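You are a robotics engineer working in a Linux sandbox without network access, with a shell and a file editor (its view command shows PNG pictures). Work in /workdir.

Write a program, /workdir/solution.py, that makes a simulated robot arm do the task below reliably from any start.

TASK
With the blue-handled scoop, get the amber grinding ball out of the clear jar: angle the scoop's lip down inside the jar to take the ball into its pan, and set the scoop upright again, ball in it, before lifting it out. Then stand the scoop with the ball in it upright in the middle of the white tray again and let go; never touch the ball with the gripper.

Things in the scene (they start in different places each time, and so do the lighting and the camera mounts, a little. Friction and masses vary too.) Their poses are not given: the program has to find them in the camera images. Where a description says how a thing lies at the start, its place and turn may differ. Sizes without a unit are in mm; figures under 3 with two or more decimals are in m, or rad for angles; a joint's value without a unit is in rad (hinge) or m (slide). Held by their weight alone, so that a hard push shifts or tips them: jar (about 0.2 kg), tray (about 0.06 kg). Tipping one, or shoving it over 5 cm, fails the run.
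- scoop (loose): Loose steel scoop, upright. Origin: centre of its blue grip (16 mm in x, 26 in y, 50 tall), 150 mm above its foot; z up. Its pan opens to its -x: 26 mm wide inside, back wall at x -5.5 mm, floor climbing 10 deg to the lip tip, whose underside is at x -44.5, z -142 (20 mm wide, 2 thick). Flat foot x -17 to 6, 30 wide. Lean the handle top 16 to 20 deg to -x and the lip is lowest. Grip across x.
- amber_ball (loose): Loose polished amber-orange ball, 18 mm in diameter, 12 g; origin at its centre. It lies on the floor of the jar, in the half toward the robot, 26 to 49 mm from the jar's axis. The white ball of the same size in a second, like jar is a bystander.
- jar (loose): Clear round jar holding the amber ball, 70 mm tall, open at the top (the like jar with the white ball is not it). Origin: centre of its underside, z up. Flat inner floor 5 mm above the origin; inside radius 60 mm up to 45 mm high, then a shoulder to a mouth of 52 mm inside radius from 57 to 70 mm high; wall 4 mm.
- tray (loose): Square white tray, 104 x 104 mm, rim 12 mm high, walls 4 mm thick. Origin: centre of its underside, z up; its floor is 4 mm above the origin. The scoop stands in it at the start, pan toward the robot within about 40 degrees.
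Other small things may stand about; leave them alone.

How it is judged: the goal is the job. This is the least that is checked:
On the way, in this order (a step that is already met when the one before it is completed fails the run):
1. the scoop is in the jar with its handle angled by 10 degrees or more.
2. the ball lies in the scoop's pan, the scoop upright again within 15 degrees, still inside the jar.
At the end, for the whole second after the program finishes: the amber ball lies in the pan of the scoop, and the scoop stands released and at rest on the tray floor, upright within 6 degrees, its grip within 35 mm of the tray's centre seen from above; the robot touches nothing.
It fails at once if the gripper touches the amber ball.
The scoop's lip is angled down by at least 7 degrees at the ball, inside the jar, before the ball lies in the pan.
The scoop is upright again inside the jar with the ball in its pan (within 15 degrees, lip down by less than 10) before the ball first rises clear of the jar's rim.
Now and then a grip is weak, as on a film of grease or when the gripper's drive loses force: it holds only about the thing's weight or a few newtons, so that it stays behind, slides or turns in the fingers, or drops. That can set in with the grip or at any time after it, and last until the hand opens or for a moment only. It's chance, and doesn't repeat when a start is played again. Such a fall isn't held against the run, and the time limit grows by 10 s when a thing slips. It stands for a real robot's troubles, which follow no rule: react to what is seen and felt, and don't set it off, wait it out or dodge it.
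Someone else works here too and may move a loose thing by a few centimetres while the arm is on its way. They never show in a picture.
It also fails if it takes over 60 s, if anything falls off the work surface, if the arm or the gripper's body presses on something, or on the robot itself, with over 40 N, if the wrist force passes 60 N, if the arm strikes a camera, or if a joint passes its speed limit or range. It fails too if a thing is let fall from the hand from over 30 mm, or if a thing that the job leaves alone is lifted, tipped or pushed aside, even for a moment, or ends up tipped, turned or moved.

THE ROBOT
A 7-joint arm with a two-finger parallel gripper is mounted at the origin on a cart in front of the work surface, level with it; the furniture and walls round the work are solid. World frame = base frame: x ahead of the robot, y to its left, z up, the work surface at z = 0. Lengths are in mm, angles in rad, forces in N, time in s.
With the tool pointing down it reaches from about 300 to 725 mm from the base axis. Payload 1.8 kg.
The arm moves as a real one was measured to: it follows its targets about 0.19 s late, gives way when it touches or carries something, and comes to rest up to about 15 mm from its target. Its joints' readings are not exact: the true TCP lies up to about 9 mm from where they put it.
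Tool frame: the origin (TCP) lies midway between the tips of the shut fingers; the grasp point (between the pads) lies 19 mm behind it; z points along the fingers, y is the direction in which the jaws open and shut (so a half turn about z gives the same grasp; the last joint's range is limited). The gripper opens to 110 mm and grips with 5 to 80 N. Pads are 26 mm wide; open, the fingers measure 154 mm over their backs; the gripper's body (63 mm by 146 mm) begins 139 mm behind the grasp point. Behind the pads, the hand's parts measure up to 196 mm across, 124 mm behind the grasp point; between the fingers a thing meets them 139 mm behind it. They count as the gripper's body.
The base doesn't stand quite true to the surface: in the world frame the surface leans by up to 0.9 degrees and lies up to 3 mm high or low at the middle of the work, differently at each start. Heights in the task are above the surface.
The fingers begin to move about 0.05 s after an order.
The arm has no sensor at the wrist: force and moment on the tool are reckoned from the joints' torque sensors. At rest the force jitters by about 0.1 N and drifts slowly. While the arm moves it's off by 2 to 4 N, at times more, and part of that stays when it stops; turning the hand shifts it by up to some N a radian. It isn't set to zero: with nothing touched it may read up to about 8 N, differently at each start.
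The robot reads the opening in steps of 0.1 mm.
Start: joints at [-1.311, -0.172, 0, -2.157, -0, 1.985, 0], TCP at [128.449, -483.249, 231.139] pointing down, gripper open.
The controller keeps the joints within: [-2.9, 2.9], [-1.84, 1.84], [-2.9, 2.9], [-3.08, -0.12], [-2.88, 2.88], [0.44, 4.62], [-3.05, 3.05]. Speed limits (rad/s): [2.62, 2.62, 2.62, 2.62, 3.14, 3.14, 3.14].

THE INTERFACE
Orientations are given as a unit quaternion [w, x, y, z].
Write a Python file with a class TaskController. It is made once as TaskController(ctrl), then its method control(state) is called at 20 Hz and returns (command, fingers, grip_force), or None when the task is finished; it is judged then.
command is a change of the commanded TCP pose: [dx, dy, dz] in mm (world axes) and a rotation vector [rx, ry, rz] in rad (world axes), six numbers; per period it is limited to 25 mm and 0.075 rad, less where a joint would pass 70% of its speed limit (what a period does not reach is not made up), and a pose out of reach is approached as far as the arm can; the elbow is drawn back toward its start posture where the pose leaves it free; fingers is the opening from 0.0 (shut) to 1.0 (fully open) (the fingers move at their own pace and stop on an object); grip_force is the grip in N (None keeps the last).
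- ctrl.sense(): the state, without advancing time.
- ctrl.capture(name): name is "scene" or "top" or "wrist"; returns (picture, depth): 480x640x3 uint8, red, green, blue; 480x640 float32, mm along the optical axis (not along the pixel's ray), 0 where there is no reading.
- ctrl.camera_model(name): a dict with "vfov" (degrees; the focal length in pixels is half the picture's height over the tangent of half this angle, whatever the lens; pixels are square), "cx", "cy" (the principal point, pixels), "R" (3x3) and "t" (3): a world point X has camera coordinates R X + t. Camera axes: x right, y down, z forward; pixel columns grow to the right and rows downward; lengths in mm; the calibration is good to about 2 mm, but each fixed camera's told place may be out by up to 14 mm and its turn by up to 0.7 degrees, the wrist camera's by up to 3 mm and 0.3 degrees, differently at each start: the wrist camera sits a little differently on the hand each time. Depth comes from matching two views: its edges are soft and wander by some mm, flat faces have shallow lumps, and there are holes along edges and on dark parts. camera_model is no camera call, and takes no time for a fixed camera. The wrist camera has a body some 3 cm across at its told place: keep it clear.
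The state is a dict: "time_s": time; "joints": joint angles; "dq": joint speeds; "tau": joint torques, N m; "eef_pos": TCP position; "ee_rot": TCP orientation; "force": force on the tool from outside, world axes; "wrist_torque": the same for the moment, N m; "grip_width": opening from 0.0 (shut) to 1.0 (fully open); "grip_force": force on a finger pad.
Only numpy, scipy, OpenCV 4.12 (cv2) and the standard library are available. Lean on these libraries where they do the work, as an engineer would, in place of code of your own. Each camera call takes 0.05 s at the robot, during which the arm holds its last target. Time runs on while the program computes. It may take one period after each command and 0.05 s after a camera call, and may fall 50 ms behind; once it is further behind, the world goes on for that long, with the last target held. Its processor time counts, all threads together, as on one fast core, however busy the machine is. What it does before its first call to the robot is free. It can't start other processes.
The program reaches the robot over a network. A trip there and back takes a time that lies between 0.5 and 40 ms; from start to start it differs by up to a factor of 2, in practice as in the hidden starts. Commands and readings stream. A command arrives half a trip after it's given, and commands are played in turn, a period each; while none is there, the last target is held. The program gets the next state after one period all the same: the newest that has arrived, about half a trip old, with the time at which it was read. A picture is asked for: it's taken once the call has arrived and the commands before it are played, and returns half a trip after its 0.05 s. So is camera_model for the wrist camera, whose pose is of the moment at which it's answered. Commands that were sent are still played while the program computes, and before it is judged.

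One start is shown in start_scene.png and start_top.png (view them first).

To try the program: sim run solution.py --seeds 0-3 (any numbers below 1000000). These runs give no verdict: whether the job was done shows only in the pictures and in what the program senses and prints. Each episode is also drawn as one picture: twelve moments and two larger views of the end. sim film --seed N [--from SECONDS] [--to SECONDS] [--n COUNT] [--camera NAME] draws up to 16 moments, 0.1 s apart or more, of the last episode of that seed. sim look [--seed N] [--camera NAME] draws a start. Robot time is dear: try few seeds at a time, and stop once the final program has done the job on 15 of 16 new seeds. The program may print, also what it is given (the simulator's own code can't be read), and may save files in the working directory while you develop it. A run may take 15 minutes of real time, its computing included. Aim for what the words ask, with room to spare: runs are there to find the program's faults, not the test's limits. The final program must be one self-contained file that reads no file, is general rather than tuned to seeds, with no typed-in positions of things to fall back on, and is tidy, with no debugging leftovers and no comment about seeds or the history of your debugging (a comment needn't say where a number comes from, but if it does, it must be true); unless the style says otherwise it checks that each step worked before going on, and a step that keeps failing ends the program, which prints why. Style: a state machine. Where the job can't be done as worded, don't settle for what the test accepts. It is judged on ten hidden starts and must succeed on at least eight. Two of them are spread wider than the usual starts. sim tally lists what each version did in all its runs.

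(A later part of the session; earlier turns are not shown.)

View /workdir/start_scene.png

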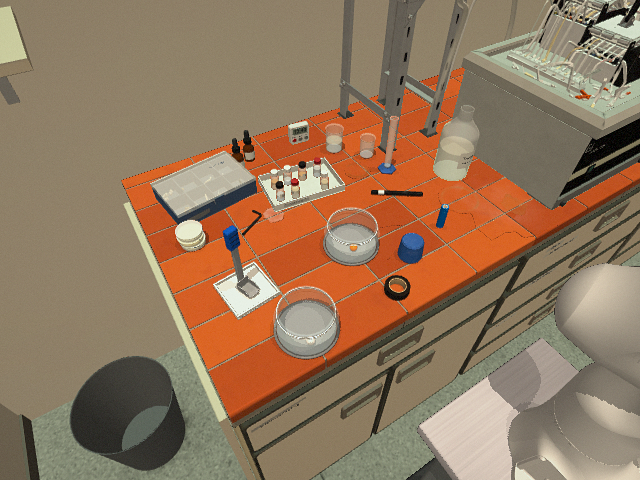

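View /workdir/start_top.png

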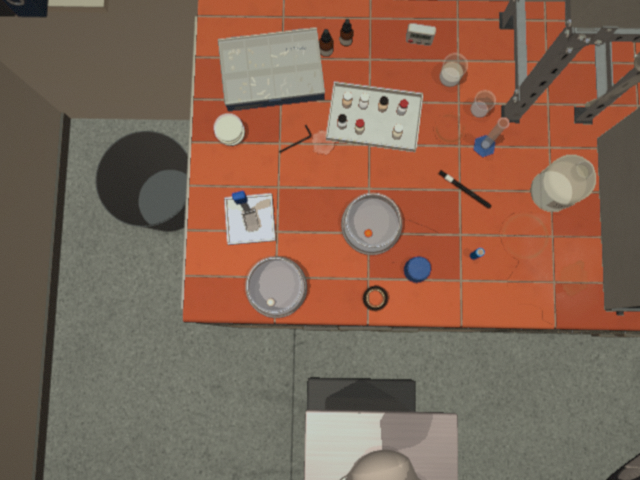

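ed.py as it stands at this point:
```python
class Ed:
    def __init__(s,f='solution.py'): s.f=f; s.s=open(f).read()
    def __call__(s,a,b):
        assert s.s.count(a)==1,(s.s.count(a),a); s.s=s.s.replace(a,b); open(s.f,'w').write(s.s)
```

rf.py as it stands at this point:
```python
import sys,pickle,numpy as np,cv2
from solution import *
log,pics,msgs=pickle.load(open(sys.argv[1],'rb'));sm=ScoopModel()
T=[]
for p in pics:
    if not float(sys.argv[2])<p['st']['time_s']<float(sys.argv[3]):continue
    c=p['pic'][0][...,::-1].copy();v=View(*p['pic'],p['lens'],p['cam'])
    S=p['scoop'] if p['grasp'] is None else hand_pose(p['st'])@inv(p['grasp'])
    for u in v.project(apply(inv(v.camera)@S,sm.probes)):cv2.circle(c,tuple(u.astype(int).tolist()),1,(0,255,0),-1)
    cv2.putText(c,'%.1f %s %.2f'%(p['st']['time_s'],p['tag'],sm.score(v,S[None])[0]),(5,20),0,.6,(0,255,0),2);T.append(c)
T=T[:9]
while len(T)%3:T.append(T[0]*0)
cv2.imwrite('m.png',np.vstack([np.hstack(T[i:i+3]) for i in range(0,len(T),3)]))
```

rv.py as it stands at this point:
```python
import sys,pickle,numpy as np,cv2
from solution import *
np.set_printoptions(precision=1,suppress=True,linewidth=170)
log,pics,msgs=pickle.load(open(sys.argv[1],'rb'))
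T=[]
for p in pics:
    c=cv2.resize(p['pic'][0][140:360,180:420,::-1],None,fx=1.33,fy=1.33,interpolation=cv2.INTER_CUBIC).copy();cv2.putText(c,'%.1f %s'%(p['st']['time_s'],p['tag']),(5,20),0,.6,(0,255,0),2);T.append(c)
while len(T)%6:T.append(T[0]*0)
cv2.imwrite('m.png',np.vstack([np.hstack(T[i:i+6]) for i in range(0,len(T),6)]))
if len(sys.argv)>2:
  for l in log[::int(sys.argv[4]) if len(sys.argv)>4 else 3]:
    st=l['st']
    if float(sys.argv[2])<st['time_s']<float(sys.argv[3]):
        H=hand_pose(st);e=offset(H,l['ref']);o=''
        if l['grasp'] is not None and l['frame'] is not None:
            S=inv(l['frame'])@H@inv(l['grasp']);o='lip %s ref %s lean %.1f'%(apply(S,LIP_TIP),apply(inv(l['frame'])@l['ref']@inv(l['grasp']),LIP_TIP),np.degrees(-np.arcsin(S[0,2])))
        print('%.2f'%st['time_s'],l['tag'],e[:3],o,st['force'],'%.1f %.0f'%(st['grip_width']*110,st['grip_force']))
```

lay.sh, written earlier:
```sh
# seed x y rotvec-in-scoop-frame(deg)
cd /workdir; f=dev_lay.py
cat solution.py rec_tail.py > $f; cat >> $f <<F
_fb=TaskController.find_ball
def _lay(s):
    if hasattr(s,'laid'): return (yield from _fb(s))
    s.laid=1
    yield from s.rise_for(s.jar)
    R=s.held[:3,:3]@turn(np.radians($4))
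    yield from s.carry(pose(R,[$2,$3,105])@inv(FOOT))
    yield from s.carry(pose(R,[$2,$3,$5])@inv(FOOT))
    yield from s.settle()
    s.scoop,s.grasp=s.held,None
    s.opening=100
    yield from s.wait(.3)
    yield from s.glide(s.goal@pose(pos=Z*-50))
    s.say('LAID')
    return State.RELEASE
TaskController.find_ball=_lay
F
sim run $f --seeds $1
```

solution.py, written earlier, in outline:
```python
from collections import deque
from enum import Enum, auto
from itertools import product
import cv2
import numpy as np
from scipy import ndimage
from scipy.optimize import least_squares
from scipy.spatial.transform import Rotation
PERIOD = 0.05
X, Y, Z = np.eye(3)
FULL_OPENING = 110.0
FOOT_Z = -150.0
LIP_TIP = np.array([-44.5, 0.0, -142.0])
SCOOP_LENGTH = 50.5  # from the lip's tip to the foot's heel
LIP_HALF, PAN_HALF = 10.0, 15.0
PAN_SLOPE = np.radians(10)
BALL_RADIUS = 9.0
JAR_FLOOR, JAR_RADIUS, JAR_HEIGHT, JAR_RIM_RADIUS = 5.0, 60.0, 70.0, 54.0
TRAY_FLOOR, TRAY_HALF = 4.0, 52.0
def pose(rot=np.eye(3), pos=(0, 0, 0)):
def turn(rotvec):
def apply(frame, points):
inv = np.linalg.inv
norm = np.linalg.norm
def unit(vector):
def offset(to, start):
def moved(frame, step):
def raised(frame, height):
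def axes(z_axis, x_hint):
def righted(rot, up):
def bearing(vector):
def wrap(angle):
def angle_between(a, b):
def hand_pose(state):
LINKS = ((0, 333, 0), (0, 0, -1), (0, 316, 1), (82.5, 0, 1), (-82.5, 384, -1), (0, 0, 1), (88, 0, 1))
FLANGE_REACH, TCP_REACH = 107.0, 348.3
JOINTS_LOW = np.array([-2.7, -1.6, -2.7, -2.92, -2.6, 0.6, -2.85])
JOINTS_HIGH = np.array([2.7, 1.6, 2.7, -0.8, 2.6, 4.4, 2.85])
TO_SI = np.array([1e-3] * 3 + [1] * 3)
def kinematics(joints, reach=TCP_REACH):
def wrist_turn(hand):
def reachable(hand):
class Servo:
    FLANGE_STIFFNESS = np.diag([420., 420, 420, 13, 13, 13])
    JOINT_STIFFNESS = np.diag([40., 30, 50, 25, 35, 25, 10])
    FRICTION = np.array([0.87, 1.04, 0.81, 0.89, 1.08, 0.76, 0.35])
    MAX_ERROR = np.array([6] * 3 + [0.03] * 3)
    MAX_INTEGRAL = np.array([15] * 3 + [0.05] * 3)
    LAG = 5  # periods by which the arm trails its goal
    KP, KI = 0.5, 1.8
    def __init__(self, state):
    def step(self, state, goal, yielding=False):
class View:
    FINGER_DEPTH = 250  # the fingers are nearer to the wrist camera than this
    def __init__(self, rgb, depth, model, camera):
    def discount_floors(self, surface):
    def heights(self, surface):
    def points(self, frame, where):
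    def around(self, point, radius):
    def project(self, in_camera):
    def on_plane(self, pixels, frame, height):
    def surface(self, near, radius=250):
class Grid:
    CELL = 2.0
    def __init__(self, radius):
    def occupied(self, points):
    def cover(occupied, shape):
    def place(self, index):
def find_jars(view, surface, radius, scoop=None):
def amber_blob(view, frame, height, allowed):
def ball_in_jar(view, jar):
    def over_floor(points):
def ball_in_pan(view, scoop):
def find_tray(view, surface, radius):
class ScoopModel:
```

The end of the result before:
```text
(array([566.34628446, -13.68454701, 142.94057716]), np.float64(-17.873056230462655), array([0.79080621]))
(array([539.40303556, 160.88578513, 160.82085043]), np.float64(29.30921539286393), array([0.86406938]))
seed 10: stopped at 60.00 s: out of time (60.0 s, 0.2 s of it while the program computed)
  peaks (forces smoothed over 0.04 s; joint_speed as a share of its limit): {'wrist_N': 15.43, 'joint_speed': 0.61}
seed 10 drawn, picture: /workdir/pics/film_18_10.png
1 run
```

```bash
cd /workdir; sim film --seed 10 --from 12 --to 60 --n 16
```

```text
picture: /workdir/pics/part_0_10.png
```

View /workdir/pics/part_0_10.png

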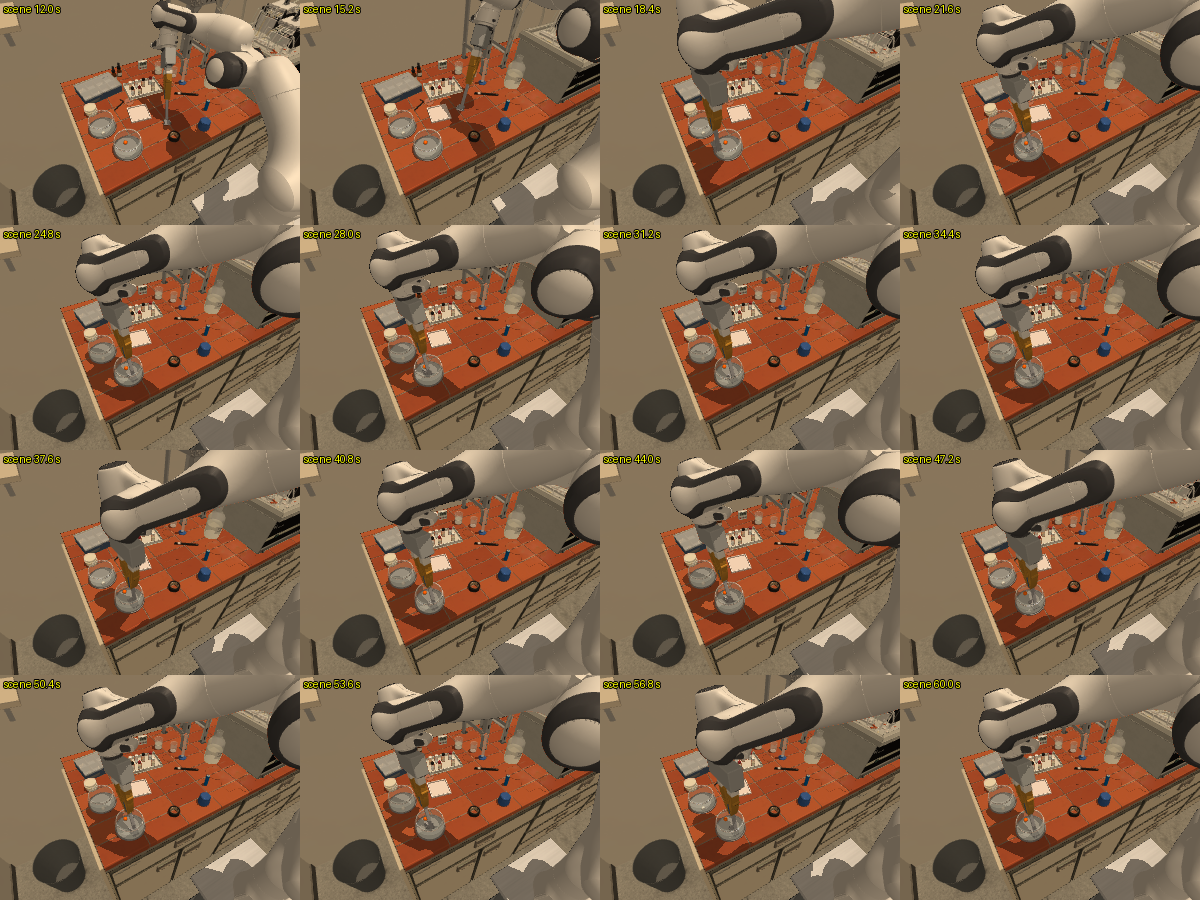

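```bash
cd /workdir; export OMP_NUM_THREADS=1; python3 - <<'E'
from ed import Ed
r=Ed()
r('''    def step(self, state, goal, yielding=False):''','''    def adrift(self):
        """Whether the arm rests much further from its goal than friction explains."""
        return norm(self.speed[:3]) < 15 and (norm(self.error[:3]) > 10 or norm(self.error[3:]) > 0.04)

    def restart(self, hand):
        """Take the commanded pose to be the hand's: the arm drops any part of a command it can't reach."""
        self.command = hand
        self.goals = deque([hand] * (self.LAG + 2), maxlen=self.LAG + 2)
        self.integral = np.zeros(6)

    def step(self, state, goal, yielding=False):''')
r('''        self.command = hand_pose(state)
        self.goals = deque([self.command] * (self.LAG + 2), maxlen=self.LAG + 2)
        self.integral = np.zeros(6)
        self.error''','''        self.restart(hand_pose(state))
        self.error''')
r('''                break
            yield

    def glide''','''                break
            yield
        if self.servo.adrift() and reachable(self.goal):
            self.say("the arm has stopped short of its goal")
            goal, self.goal = self.goal, self.hand
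            self.servo.restart(self.hand)
            yield from self.glide(goal, speed=100)
            yield from self.wait(0.5)

    def glide''')
r('''        target[:3, 3] -= back * unit((target @ self.grasp)[:3, 0] * (1, 1, 0))
        yield from self.carry(target)
''','''        aside = -back * unit((target @ self.grasp)[:3, 0] * (1, 1, 0))
        targets = (pose(pos=aside * share) @ target for share in (1, 0.6, 0.3))
        yield from self.carry(next((scoop for scoop in targets if reachable(scoop @ self.grasp)), target))
''')
r('''                self.feel_grip()
                next''','''                self.feel_grip()
                self.feel_force()
                next''')
r('''        force = self.sensed["force"]
        for share''','''        for share''')
r('''            yield
            force = force + 0.04 * (self.sensed["force"] - force)
            if norm(self.sensed["force"] - force) > self.BUMP_FORCE:
                raise Interrupt(State.BACK_OFF, "bumped into something")
''','''            yield
''')
r('''    def look_at_grip(self):''','''    def feel_force(self):
        """Each period: has the force on the hand jumped, or grown large?"""
        force = self.sensed["force"]
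        bumped = norm(force - self.usual_force) > self.BUMP_FORCE or norm(force) > self.MAX_FORCE
        if bumped and self.state != State.BACK_OFF:
            raise Interrupt(State.BACK_OFF, "bumped into something")
        self.usual_force = self.usual_force + 0.03 * (force - self.usual_force)

    def look_at_grip(self):''')
r("    BUMP_FORCE = 16.0\n","    BUMP_FORCE, MAX_FORCE = 15.0, 32.0\n")
r("        self.yielding = False\n\n","        self.usual_force = self.sensed[\"force\"]\n        self.yielding = False\n\n")
r("MAX_VISITS = 8","MAX_VISITS = 6")
r2=Ed('rec_tail.py')
r2('''        if out is None or st['time_s']>DEV_END: s.dump(); return None
''','''        if out is None or st['time_s']>DEV_END: s.dump(); return None
        if st['time_s']>59 and not hasattr(s,'d59'): s.d59=1; s.dump()
''')
E
bash lay.sh 10 560 40 "[0,-48,0]" 40
```

```text
seed 10: ran (18.6 s, 0.86 s of it while the program computed)
  peaks (forces smoothed over 0.04 s; joint_speed as a share of its limit): {'wrist_N': 2.4, 'joint_speed': 0.52}
  printed:
    0.0 SURVEY | 3.4 FIND_SCOOP | 4.0 REACH_STANDING | 6.5 GRIP | 7.7 LIFT | 8.5 FIND_BALL | 13.2 LAID | 13.2 RELEASE | 14.5 FIND_SCOOP | 16.7 giving up: the scoop has fallen where the hand can't take it | 16.7 FAILED
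    d/r_218549710.pkl
seed 10 drawn, picture: /workdir/pics/film_19_10.png
1 run
```

```bash
cd /workdir; export OMP_NUM_THREADS=1; cat > pf.py <<'E'
import sys,pickle,numpy as np,cv2,time
import solution
from solution import *
np.set_printoptions(precision=2,suppress=True,linewidth=190)
log,pics,msgs=pickle.load(open(sys.argv[1],'rb'));sm=ScoopModel()
p=min(pics,key=lambda p:abs(p['st']['time_s']-float(sys.argv[2])))
v=View(*p['pic'],p['lens'],p['cam']);F=v.surface(p['scoop'][:3,3]);S=sm.find_fallen(v,F);print(inv(F)@S,S[:3,3],sm.score(v,S[None]))
c=p['pic'][0][...,::-1].copy()
for u in v.project(apply(inv(v.camera)@S,sm.probes)):cv2.circle(c,tuple(u.astype(int).tolist()),1,(0,255,0),-1)
cv2.imwrite('m.png',cv2.resize(c,None,fx=2,fy=2))
T=TaskController.__new__(TaskController);T.model=sm;T.scoop=S;T.jar=p['jar'];T.tray=p['tray'];T.skyline=np.zeros((0,3));T.sensed=p['st']
hc,re=hand_clear,reachable
def h2(h,o,s,ob):
    r=hc(h,o,s,ob);r0=hc(h,o,s,ob[:0]);G=inv(S)@h
    if r0:print('clear',r,'z',G[:3,2],'y',G[:3,1],'d %.0f'%norm(G[:3,3]))
    return r
def r2(h):
    r=re(h);print('   reach',r,h[:3,3],h[:3,2],'%.1f'%wrist_turn(h));return r
solution.hand_clear=h2;solution.reachable=r2
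print(T.plan_for_fallen(v))
E
python3 pf.py d/r_218549710.pkl 16.7 | head -70
```

View /workdir/m.png

```text
[[   0.13    0.52    0.84  240.33]
 [  -0.07    0.85   -0.52 -157.59]
 [  -0.99    0.01    0.15   29.73]
 [   0.      0.      0.      1.  ]] [700.3  -65.09  37.54] [0.94]
clear False z [ 0.5   0.   -0.87] y [-0.  1. -0.] d 24
clear False z [ 0.71  0.   -0.71] y [-0.  1. -0.] d 14
clear False z [ 0.5   0.   -0.87] y [-0.  1. -0.] d 14
clear False z [ 0.71  0.   -0.71] y [-0.  1. -0.] d 7
clear False z [ 0.5   0.   -0.87] y [ 0. -1.  0.] d 24
clear False z [ 0.5   0.   -0.87] y [-0.  1. -0.] d 7
clear False z [ 0.71  0.   -0.71] y [-0.  1. -0.] d 2
clear False z [ 0.71  0.   -0.71] y [ 0. -1.  0.] d 14
clear False z [ 0.5   0.   -0.87] y [-0.  1. -0.] d 2
clear False z [ 0.71  0.   -0.71] y [-0.  1. -0.] d 3
clear False z [ 0.87 -0.   -0.5 ] y [-0.  1. -0.] d 14
clear False z [ 0.5   0.   -0.87] y [ 0. -1.  0.] d 14
clear False z [ 0.71  0.   -0.71] y [ 0. -1.  0.] d 7
clear False z [ 0.5   0.   -0.87] y [-0.  1. -0.] d 3
clear False z [ 0.87 -0.   -0.5 ] y [-0.  1. -0.] d 7
clear False z [ 0.5   0.   -0.87] y [ 0. -1.  0.] d 7
clear False z [ 0.71  0.   -0.71] y [ 0. -1.  0.] d 2
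clear True z [ 0.87 -0.   -0.5 ] y [-0.  1. -0.] d 2
clear True z [ 0.87 -0.   -0.5 ] y [-0.  1. -0.] d 64
   reach False [699.69 -64.72  35.67] [-0.3   0.19 -0.93] -2.7
clear False z [ 0.5   0.   -0.87] y [ 0. -1.  0.] d 2
clear False z [ 0.71  0.   -0.71] y [ 0. -1.  0.] d 3
clear False z [ 0.87 -0.   -0.5 ] y [ 0. -1.  0.] d 14
clear True z [ 0.87 -0.   -0.5 ] y [-0.  1. -0.] d 3
clear True z [ 0.87 -0.   -0.5 ] y [-0.  1. -0.] d 69
   reach False [701.21 -65.65  40.34] [-0.3   0.19 -0.93] -2.7
clear False z [ 0.5   0.   -0.87] y [ 0. -1.  0.] d 3
clear False z [ 0.87 -0.   -0.5 ] y [ 0. -1.  0.] d 7
clear True z [ 0.87 -0.   -0.5 ] y [ 0. -1.  0.] d 2
clear True z [ 0.87 -0.   -0.5 ] y [ 0. -1.  0.] d 64
   reach False [699.69 -64.72  35.67] [-0.3   0.19 -0.93] 0.5
clear True z [ 0.87 -0.   -0.5 ] y [ 0. -1.  0.] d 3
clear True z [ 0.87 -0.   -0.5 ] y [ 0. -1.  0.] d 69
   reach False [701.21 -65.65  40.34] [-0.3   0.19 -0.93] 0.5
 16.7 s  giving up: the scoop has fallen where the hand can't take it
State.FAILED
```

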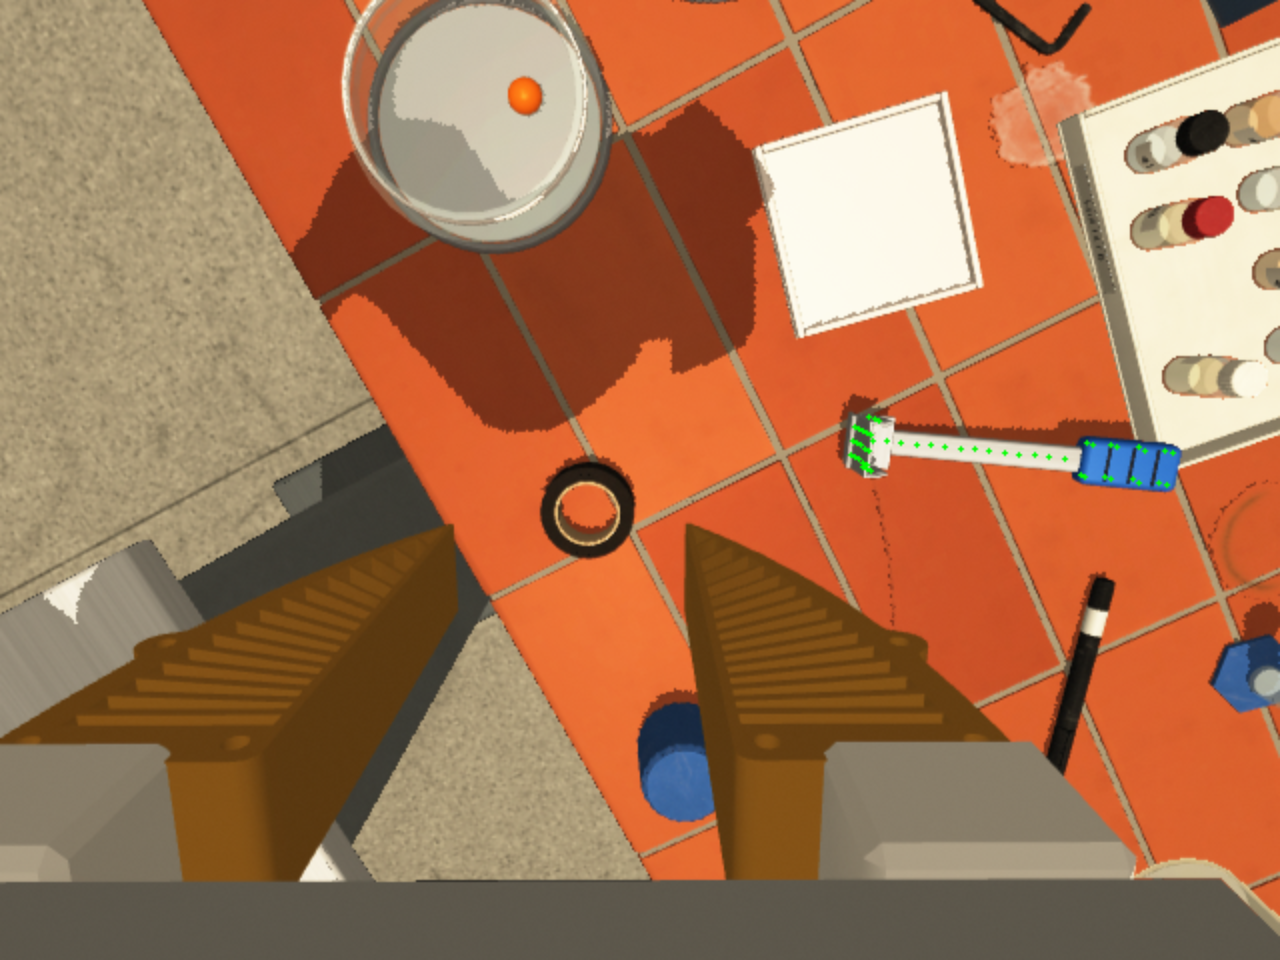

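```bash
cd /workdir; export OMP_NUM_THREADS=1; bash lay.sh 10 470 50 "[0,-48,0]" 40
cat > lean.sh <<'E'
cd /workdir; f=dev_lay.py
cat solution.py rec_tail.py > $f; cat >> $f <<F
_al=TaskController.angle_lip
def _lay(s):
    if hasattr(s,'laid'): return (yield from _al(s))
    s.laid=1
    yield from s.carry(s.stroke.centred(24)@FOOT@pose(turn(np.radians($2)))@inv(FOOT))
    yield from s.settle()
    s.scoop,s.grasp=s.held,None
    s.opening=100
    yield from s.wait(.3)
    yield from s.glide(s.goal@pose(pos=Z*-50))
    s.say('LAID')
    return State.RELEASE
TaskController.angle_lip=_lay
F
sim run $f --seeds $1
E
bash lean.sh 13 "[32,0,0]"
```

```text
seed 10: ran (19.72 s, 0.43 s of it while the program computed)
  peaks (forces smoothed over 0.04 s; joint_speed as a share of its limit): {'wrist_N': 7.41, 'joint_speed': 0.58}
  printed:
    0.0 SURVEY | 3.2 FIND_SCOOP | 3.9 REACH_STANDING | 6.9 GRIP | 8.1 LIFT | 8.9 FIND_BALL | 13.6 LAID | 13.6 RELEASE | 14.9 FIND_SCOOP | 17.1 the arm has stopped short of its goal | 18.1 giving up: the scoop has fallen where the hand can't take it | 18.1 FAILED
    d/r_218628159.pkl
seed 10 drawn, picture: /workdir/pics/film_20_10.png
1 run
seed 13: ran (46.79 s, 0.82 s of it while the program computed)
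  peaks (forces smoothed over 0.04 s; joint_speed as a share of its limit): {'wrist_N': 2.73, 'joint_speed': 0.43}
  printed:
    0.0 SURVEY | 3.9 FIND_SCOOP | 4.5 REACH_STANDING | 7.2 GRIP | 8.3 LIFT | 9.1 FIND_BALL | 12.2 ENTER_JAR | 14.2 ANGLE_LIP | 17.1 LAID | 17.1 RELEASE | 18.2 FIND_SCOOP | 20.1 REACH_FALLEN | 23.7 GRIP | 24.8 CENTRE_IN_JAR | 27.0 ANGLE_LIP | 29.0 [R 652 ball r 24 dir 98 side -0.0 start 9.3 end 57.1] | 30.5 SWEEP | 33.8 SET_UPRIGHT | 36.2 CENTRE_IN_JAR | 37.4 FIND_TRAY | 41.2 SET_DOWN | 43.7 RELEASE | 45.0 FIND_SCOOP | 45.3 DONE
    d/r_218729147.pkl
seed 13 drawn, picture: /workdir/pics/film_21_13.png
1 run
```

```bash
cd /workdir; export OMP_NUM_THREADS=1; python3 rf.py d/r_218729147.pkl 18 38; cp m.png m2.png; python3 pf.py d/r_218628159.pkl 18 | head -70; python3 rv.py d/r_218628159.pkl 9 18 4 | cut -c1-40; python3 pf.py d/r_218628159.pkl 18 >/dev/null
```

View /workdir/m.png

View /workdir/m2.png

```text
[[  -0.01    0.42    0.91  254.61]
 [  -0.04    0.91   -0.42 -132.75]
 [  -1.     -0.04    0.      8.24]
 [   0.      0.      0.      1.  ]] [634.4  -12.35  16.84] [0.93]
clear True z [ 0.87 -0.   -0.5 ] y [-0.  1.  0.] d 3
clear True z [ 0.87 -0.   -0.5 ] y [-0.  1.  0.] d 69
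   reach False [635.78 -12.85  19.46] [-0.46  0.17 -0.87] -2.7
clear True z [ 0.87 -0.   -0.5 ] y [ 0. -1. -0.] d 3
clear True z [ 0.87 -0.   -0.5 ] y [ 0. -1. -0.] d 69
   reach False [635.78 -12.85  19.46] [-0.46  0.17 -0.87] 0.4
 18.1 s  giving up: the scoop has fallen where the hand can't take it
State.FAILED
9.08 FIND_BALL [-1.  -0.7  0.5]  [1.5 4.
9.28 FIND_BALL [-2.1 -0.9 -4.9]  [ 1.4  
9.48 FIND_BALL [-2.  -0.3 -4.9]  [ 2.7  
9.68 FIND_BALL [-2.   0.   1.9]  [1.8 5.
9.88 FIND_BALL [-1.  -0.6  3.8]  [-0.5  
10.08 FIND_BALL [10.4 -0.2 -3. ]  [1.8 5
10.28 FIND_BALL [23.3  3.9 -4.6]  [3.5 6
10.48 FIND_BALL [39.1  9.3 18.3]  [3.5 5
10.68 FIND_BALL [44.3 17.1 39.3]  [2.7 5
10.88 FIND_BALL [20.9 20.1 15. ]  [2.3 5
11.08 FIND_BALL [  0.2  29.4 -11.7]  [2.
11.28 FIND_BALL [ -6.8  21.3 -11.7]  [0.
11.48 FIND_BALL [-1.9 12.8 -0.5]  [2.9 4
11.68 FIND_BALL [4.2 9.2 6.5]  [2.6 4.6 
11.88 FIND_BALL [ 8.2 10.5  8.2]  [2.8 6
12.08 FIND_BALL [ 9.8 13.6  6.7]  [ 3.2 
12.28 FIND_BALL [11.5 15.6  7.1]  [ 3.  
12.48 FIND_BALL [10.2 16.   4.9]  [3.8 3
12.68 FIND_BALL [ 8.9 17.2  3. ]  [3.3 5
12.88 FIND_BALL [ 8.4 17.6  2.4]  [2.9 4
13.08 FIND_BALL [ 8.2 17.9  2.1]  [3.6 4
13.28 FIND_BALL [ 8.  16.9  1.4]  [3.9 4
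13.48 FIND_BALL [ 8.8 10.1 -4.3]  [5.2 4
13.68 RELEASE [ 7.7 13.7 -4. ]  [2.6 5.2
13.88 RELEASE [ 5.5 20.3  2.1]  [3.2 4.4
14.08 RELEASE [ 5.5 20.1  2.3]  [3.6 5.2
14.28 RELEASE [ 6.9 15.1 -0.7]  [2.8 6.4
14.48 RELEASE [10.5 11.9 -5.3]  [4.8 3.9
14.68 RELEASE [10.  14.7 -3.2]  [3.2 5.7
14.88 RELEASE [ 7.6 20.2  3.1]  [3.3 4.6
15.08 FIND_SCOOP [ 7.5 18.1  0.6]  [3.3 
15.28 FIND_SCOOP [ 7.3 17.   1.1]  [2.  
15.48 FIND_SCOOP [ 7.8 16.6  2.7]  [1.9 
15.68 FIND_SCOOP [ 7.4 16.9  2.4]  [1.3 
15.88 FIND_SCOOP [ 4.5 14.4  3.3]  [0.4 
16.08 FIND_SCOOP [ 3.6 13.6  4.6]  [1.5 
16.28 FIND_SCOOP [ 4.8 12.5  2.8]  [2.2 
16.48 FIND_SCOOP [ 8.  11.6 -0.1]  [2.  
16.68 FIND_SCOOP [12.4 12.3 -1.3]  [1.7 
16.88 FIND_SCOOP [12.7 15.6 -0.6]  [1.2 
17.08 FIND_SCOOP [0. 0. 0.]  [0.7 5.2 3.
17.28 FIND_SCOOP [-0.7 -0.5 -0.2]  [1.3 
17.48 FIND_SCOOP [-0.1 -1.1 -1.8]  [2.1 
17.68 FIND_SCOOP [-0.1 -4.4 -0.3]  [2.  
17.88 FIND_SCOOP [-2.8  0.1  0.3]  [1.7
```

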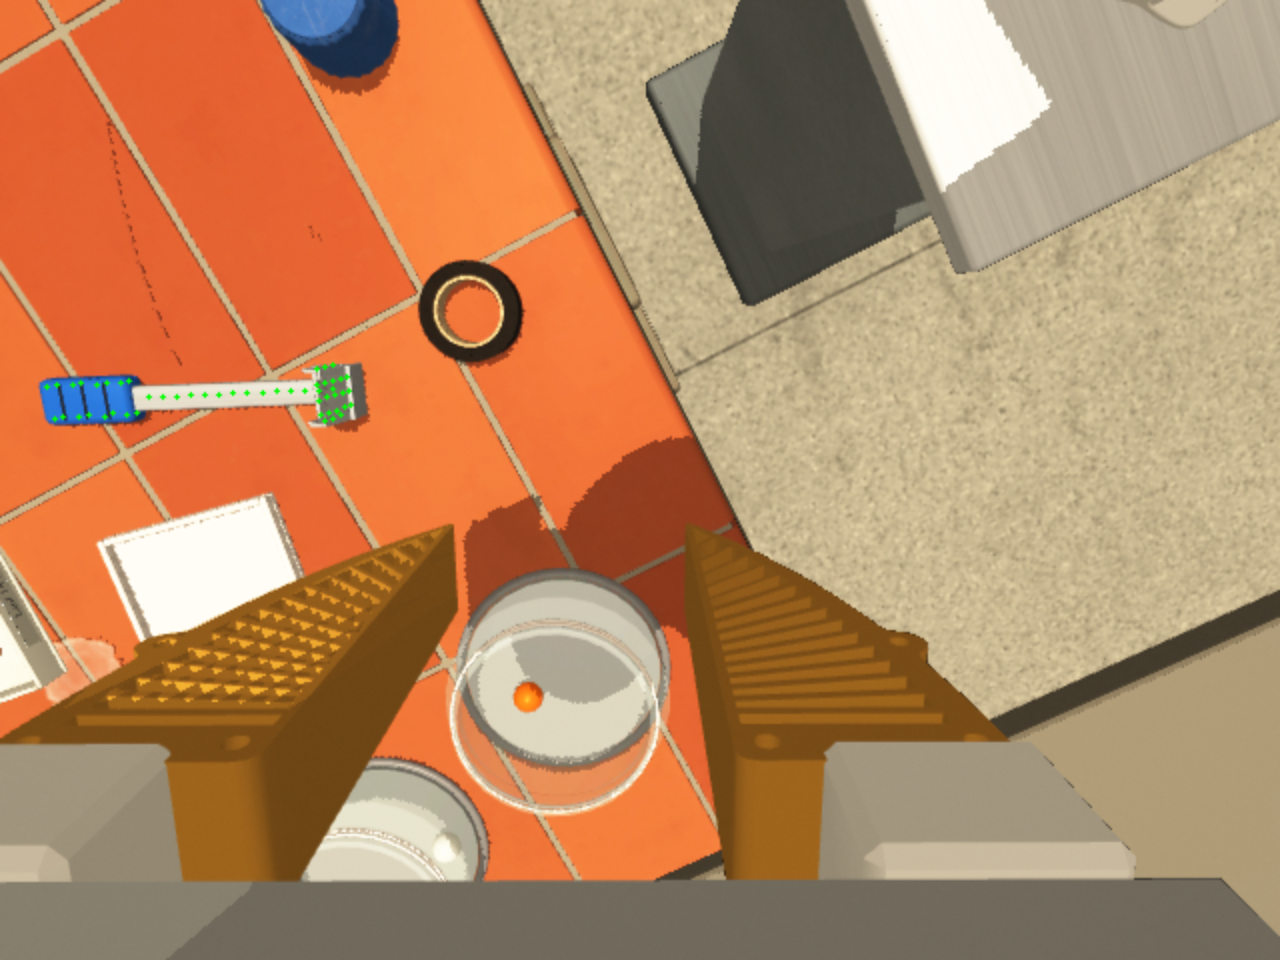

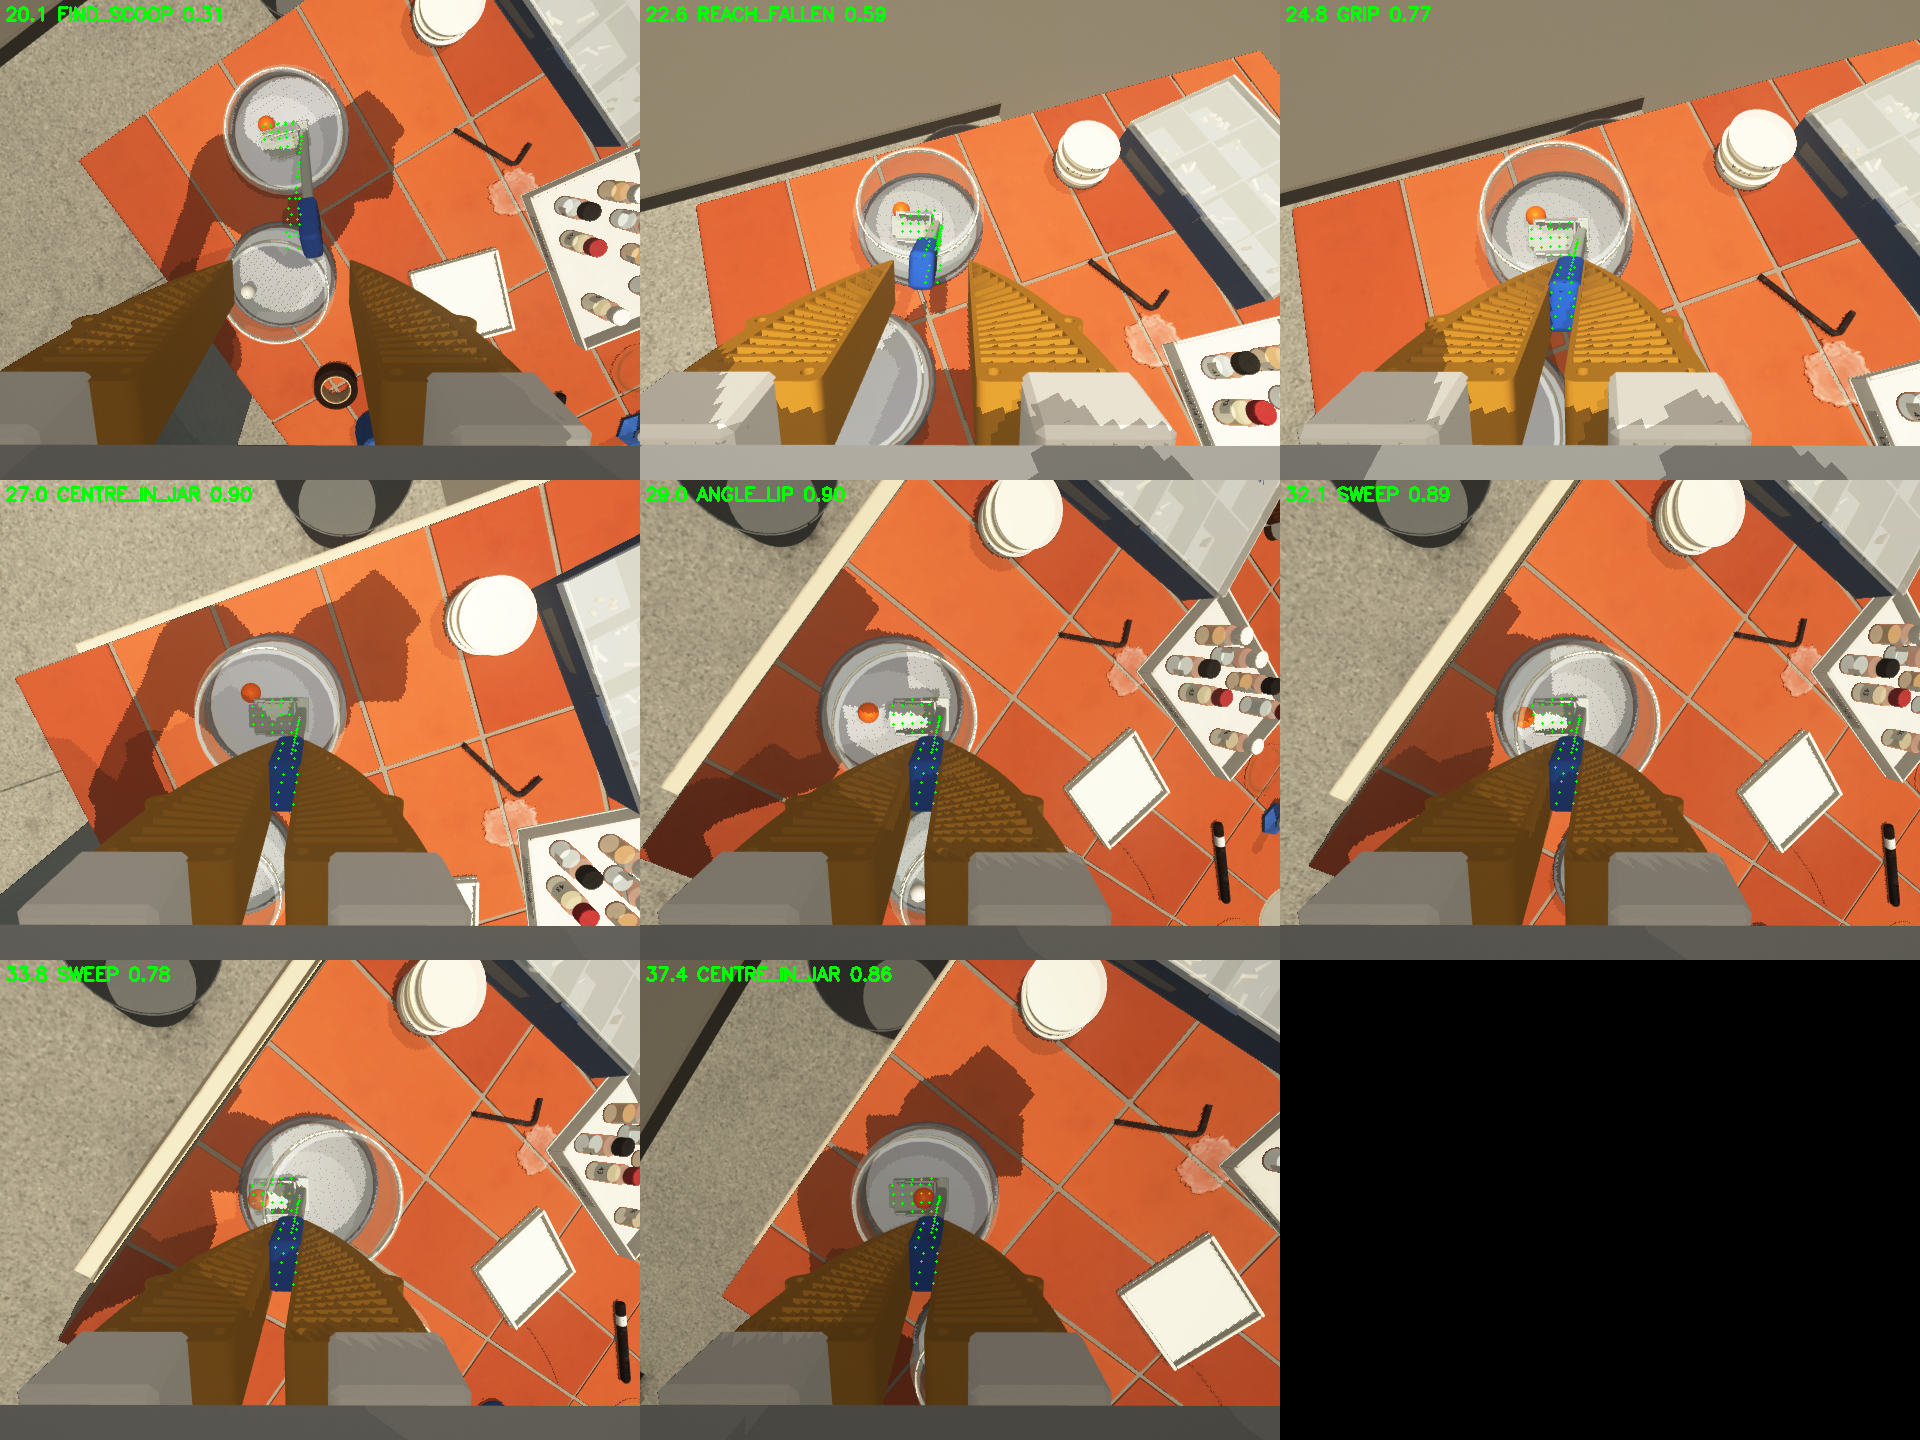

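```bash
cd /workdir; export OMP_NUM_THREADS=1; python3 - <<'E'
from ed import Ed
r=Ed()
r("np.radians(np.arange(-60, 61, 15)), (24, 14, 7, 2, -3)):","np.radians(np.arange(-75, 76, 15)), (24, 14, 7, 3, 0, -3)):")
r('''        hands = (scoop @ grasp, scoop @ grasp @ pose(pos=Z * -HOVER))
        if (all(hand_clear(hand, pickup_opening(grasp), surface, obstacles) for hand in hands)
                and all(reachable(hand) for hand in (*hands, afterwards @ grasp))):
''','''        hands = (scoop @ grasp, scoop @ grasp @ pose(pos=Z * -HOVER), afterwards @ grasp)
        if all(hand_clear(hand, pickup_opening(grasp), surface, obstacles) and reachable(hand) for hand in hands):
''')
r("that is clear, and in reach both there","that is clear and in reach, both there")
E
python3 pf.py d/r_218628159.pkl 18 | tail -8; bash lay.sh 10 600 40 "[48,0,0]" 22
```

```text
   reach False [635.78 -12.85  19.46] [-0.46  0.17 -0.87] 0.4
clear True z [ 0.97  0.   -0.26] y [-0.  1.  0.] d 0
   reach True [634.4  -12.35  16.84] [-0.24  0.06 -0.97] -2.7
clear True z [ 0.97  0.   -0.26] y [-0.  1.  0.] d 66
   reach True [650.3  -16.27  80.78] [-0.24  0.06 -0.97] -2.7
clear True z [0.26 0.18 0.95] y [-0.04  0.98 -0.17] d 195
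   reach True [639.67 127.52 152.99] [ 0.94 -0.25 -0.25] -2.7
State.REACH_FALLEN
seed 10: stopped at 60.00 s: out of time (60.0 s, 0.95 s of it while the program computed)
  peaks (forces smoothed over 0.04 s; joint_speed as a share of its limit): {'wrist_N': 3.36, 'joint_speed': 0.44}
  printed:
    0.0 SURVEY | 3.3 FIND_SCOOP | 4.0 REACH_STANDING | 6.7 GRIP | 7.8 LIFT | 8.7 FIND_BALL | 13.5 LAID | 13.5 RELEASE | 15.0 FIND_SCOOP | 17.2 REACH_FALLEN | 21.3 GRIP | 22.4 FIND_TRAY | 26.7 SET_DOWN | 29.4 RELEASE | 30.7 FIND_SCOOP | 33.1 the arm has stopped short of its goal | 34.7 REACH_STANDING | 35.9 the arm has stopped short of its goal | 39.2 the arm has stopped short of its goal | 41.6 GRIP | 42.1 the arm has stopped short of its goal | 44.8 the hand didn't close on the grip | 44.8 RELEASE | 46.1 FIND_SCOOP | 46.7 REACH_STANDING | 49.1 GRIP | 50.1 the hand didn't close on the grip | 50.1 RELEASE | 51.5 FIND_SCOOP | 52.1 REACH_STANDING | 53.0 the arm has stopped short of its goal | 56.7 GRIP | 57.8 LIFT | 58.7 FIND_BALL
    d/r_218889561.pkl
seed 10 drawn, picture: /workdir/pics/film_22_10.png
1 run
```

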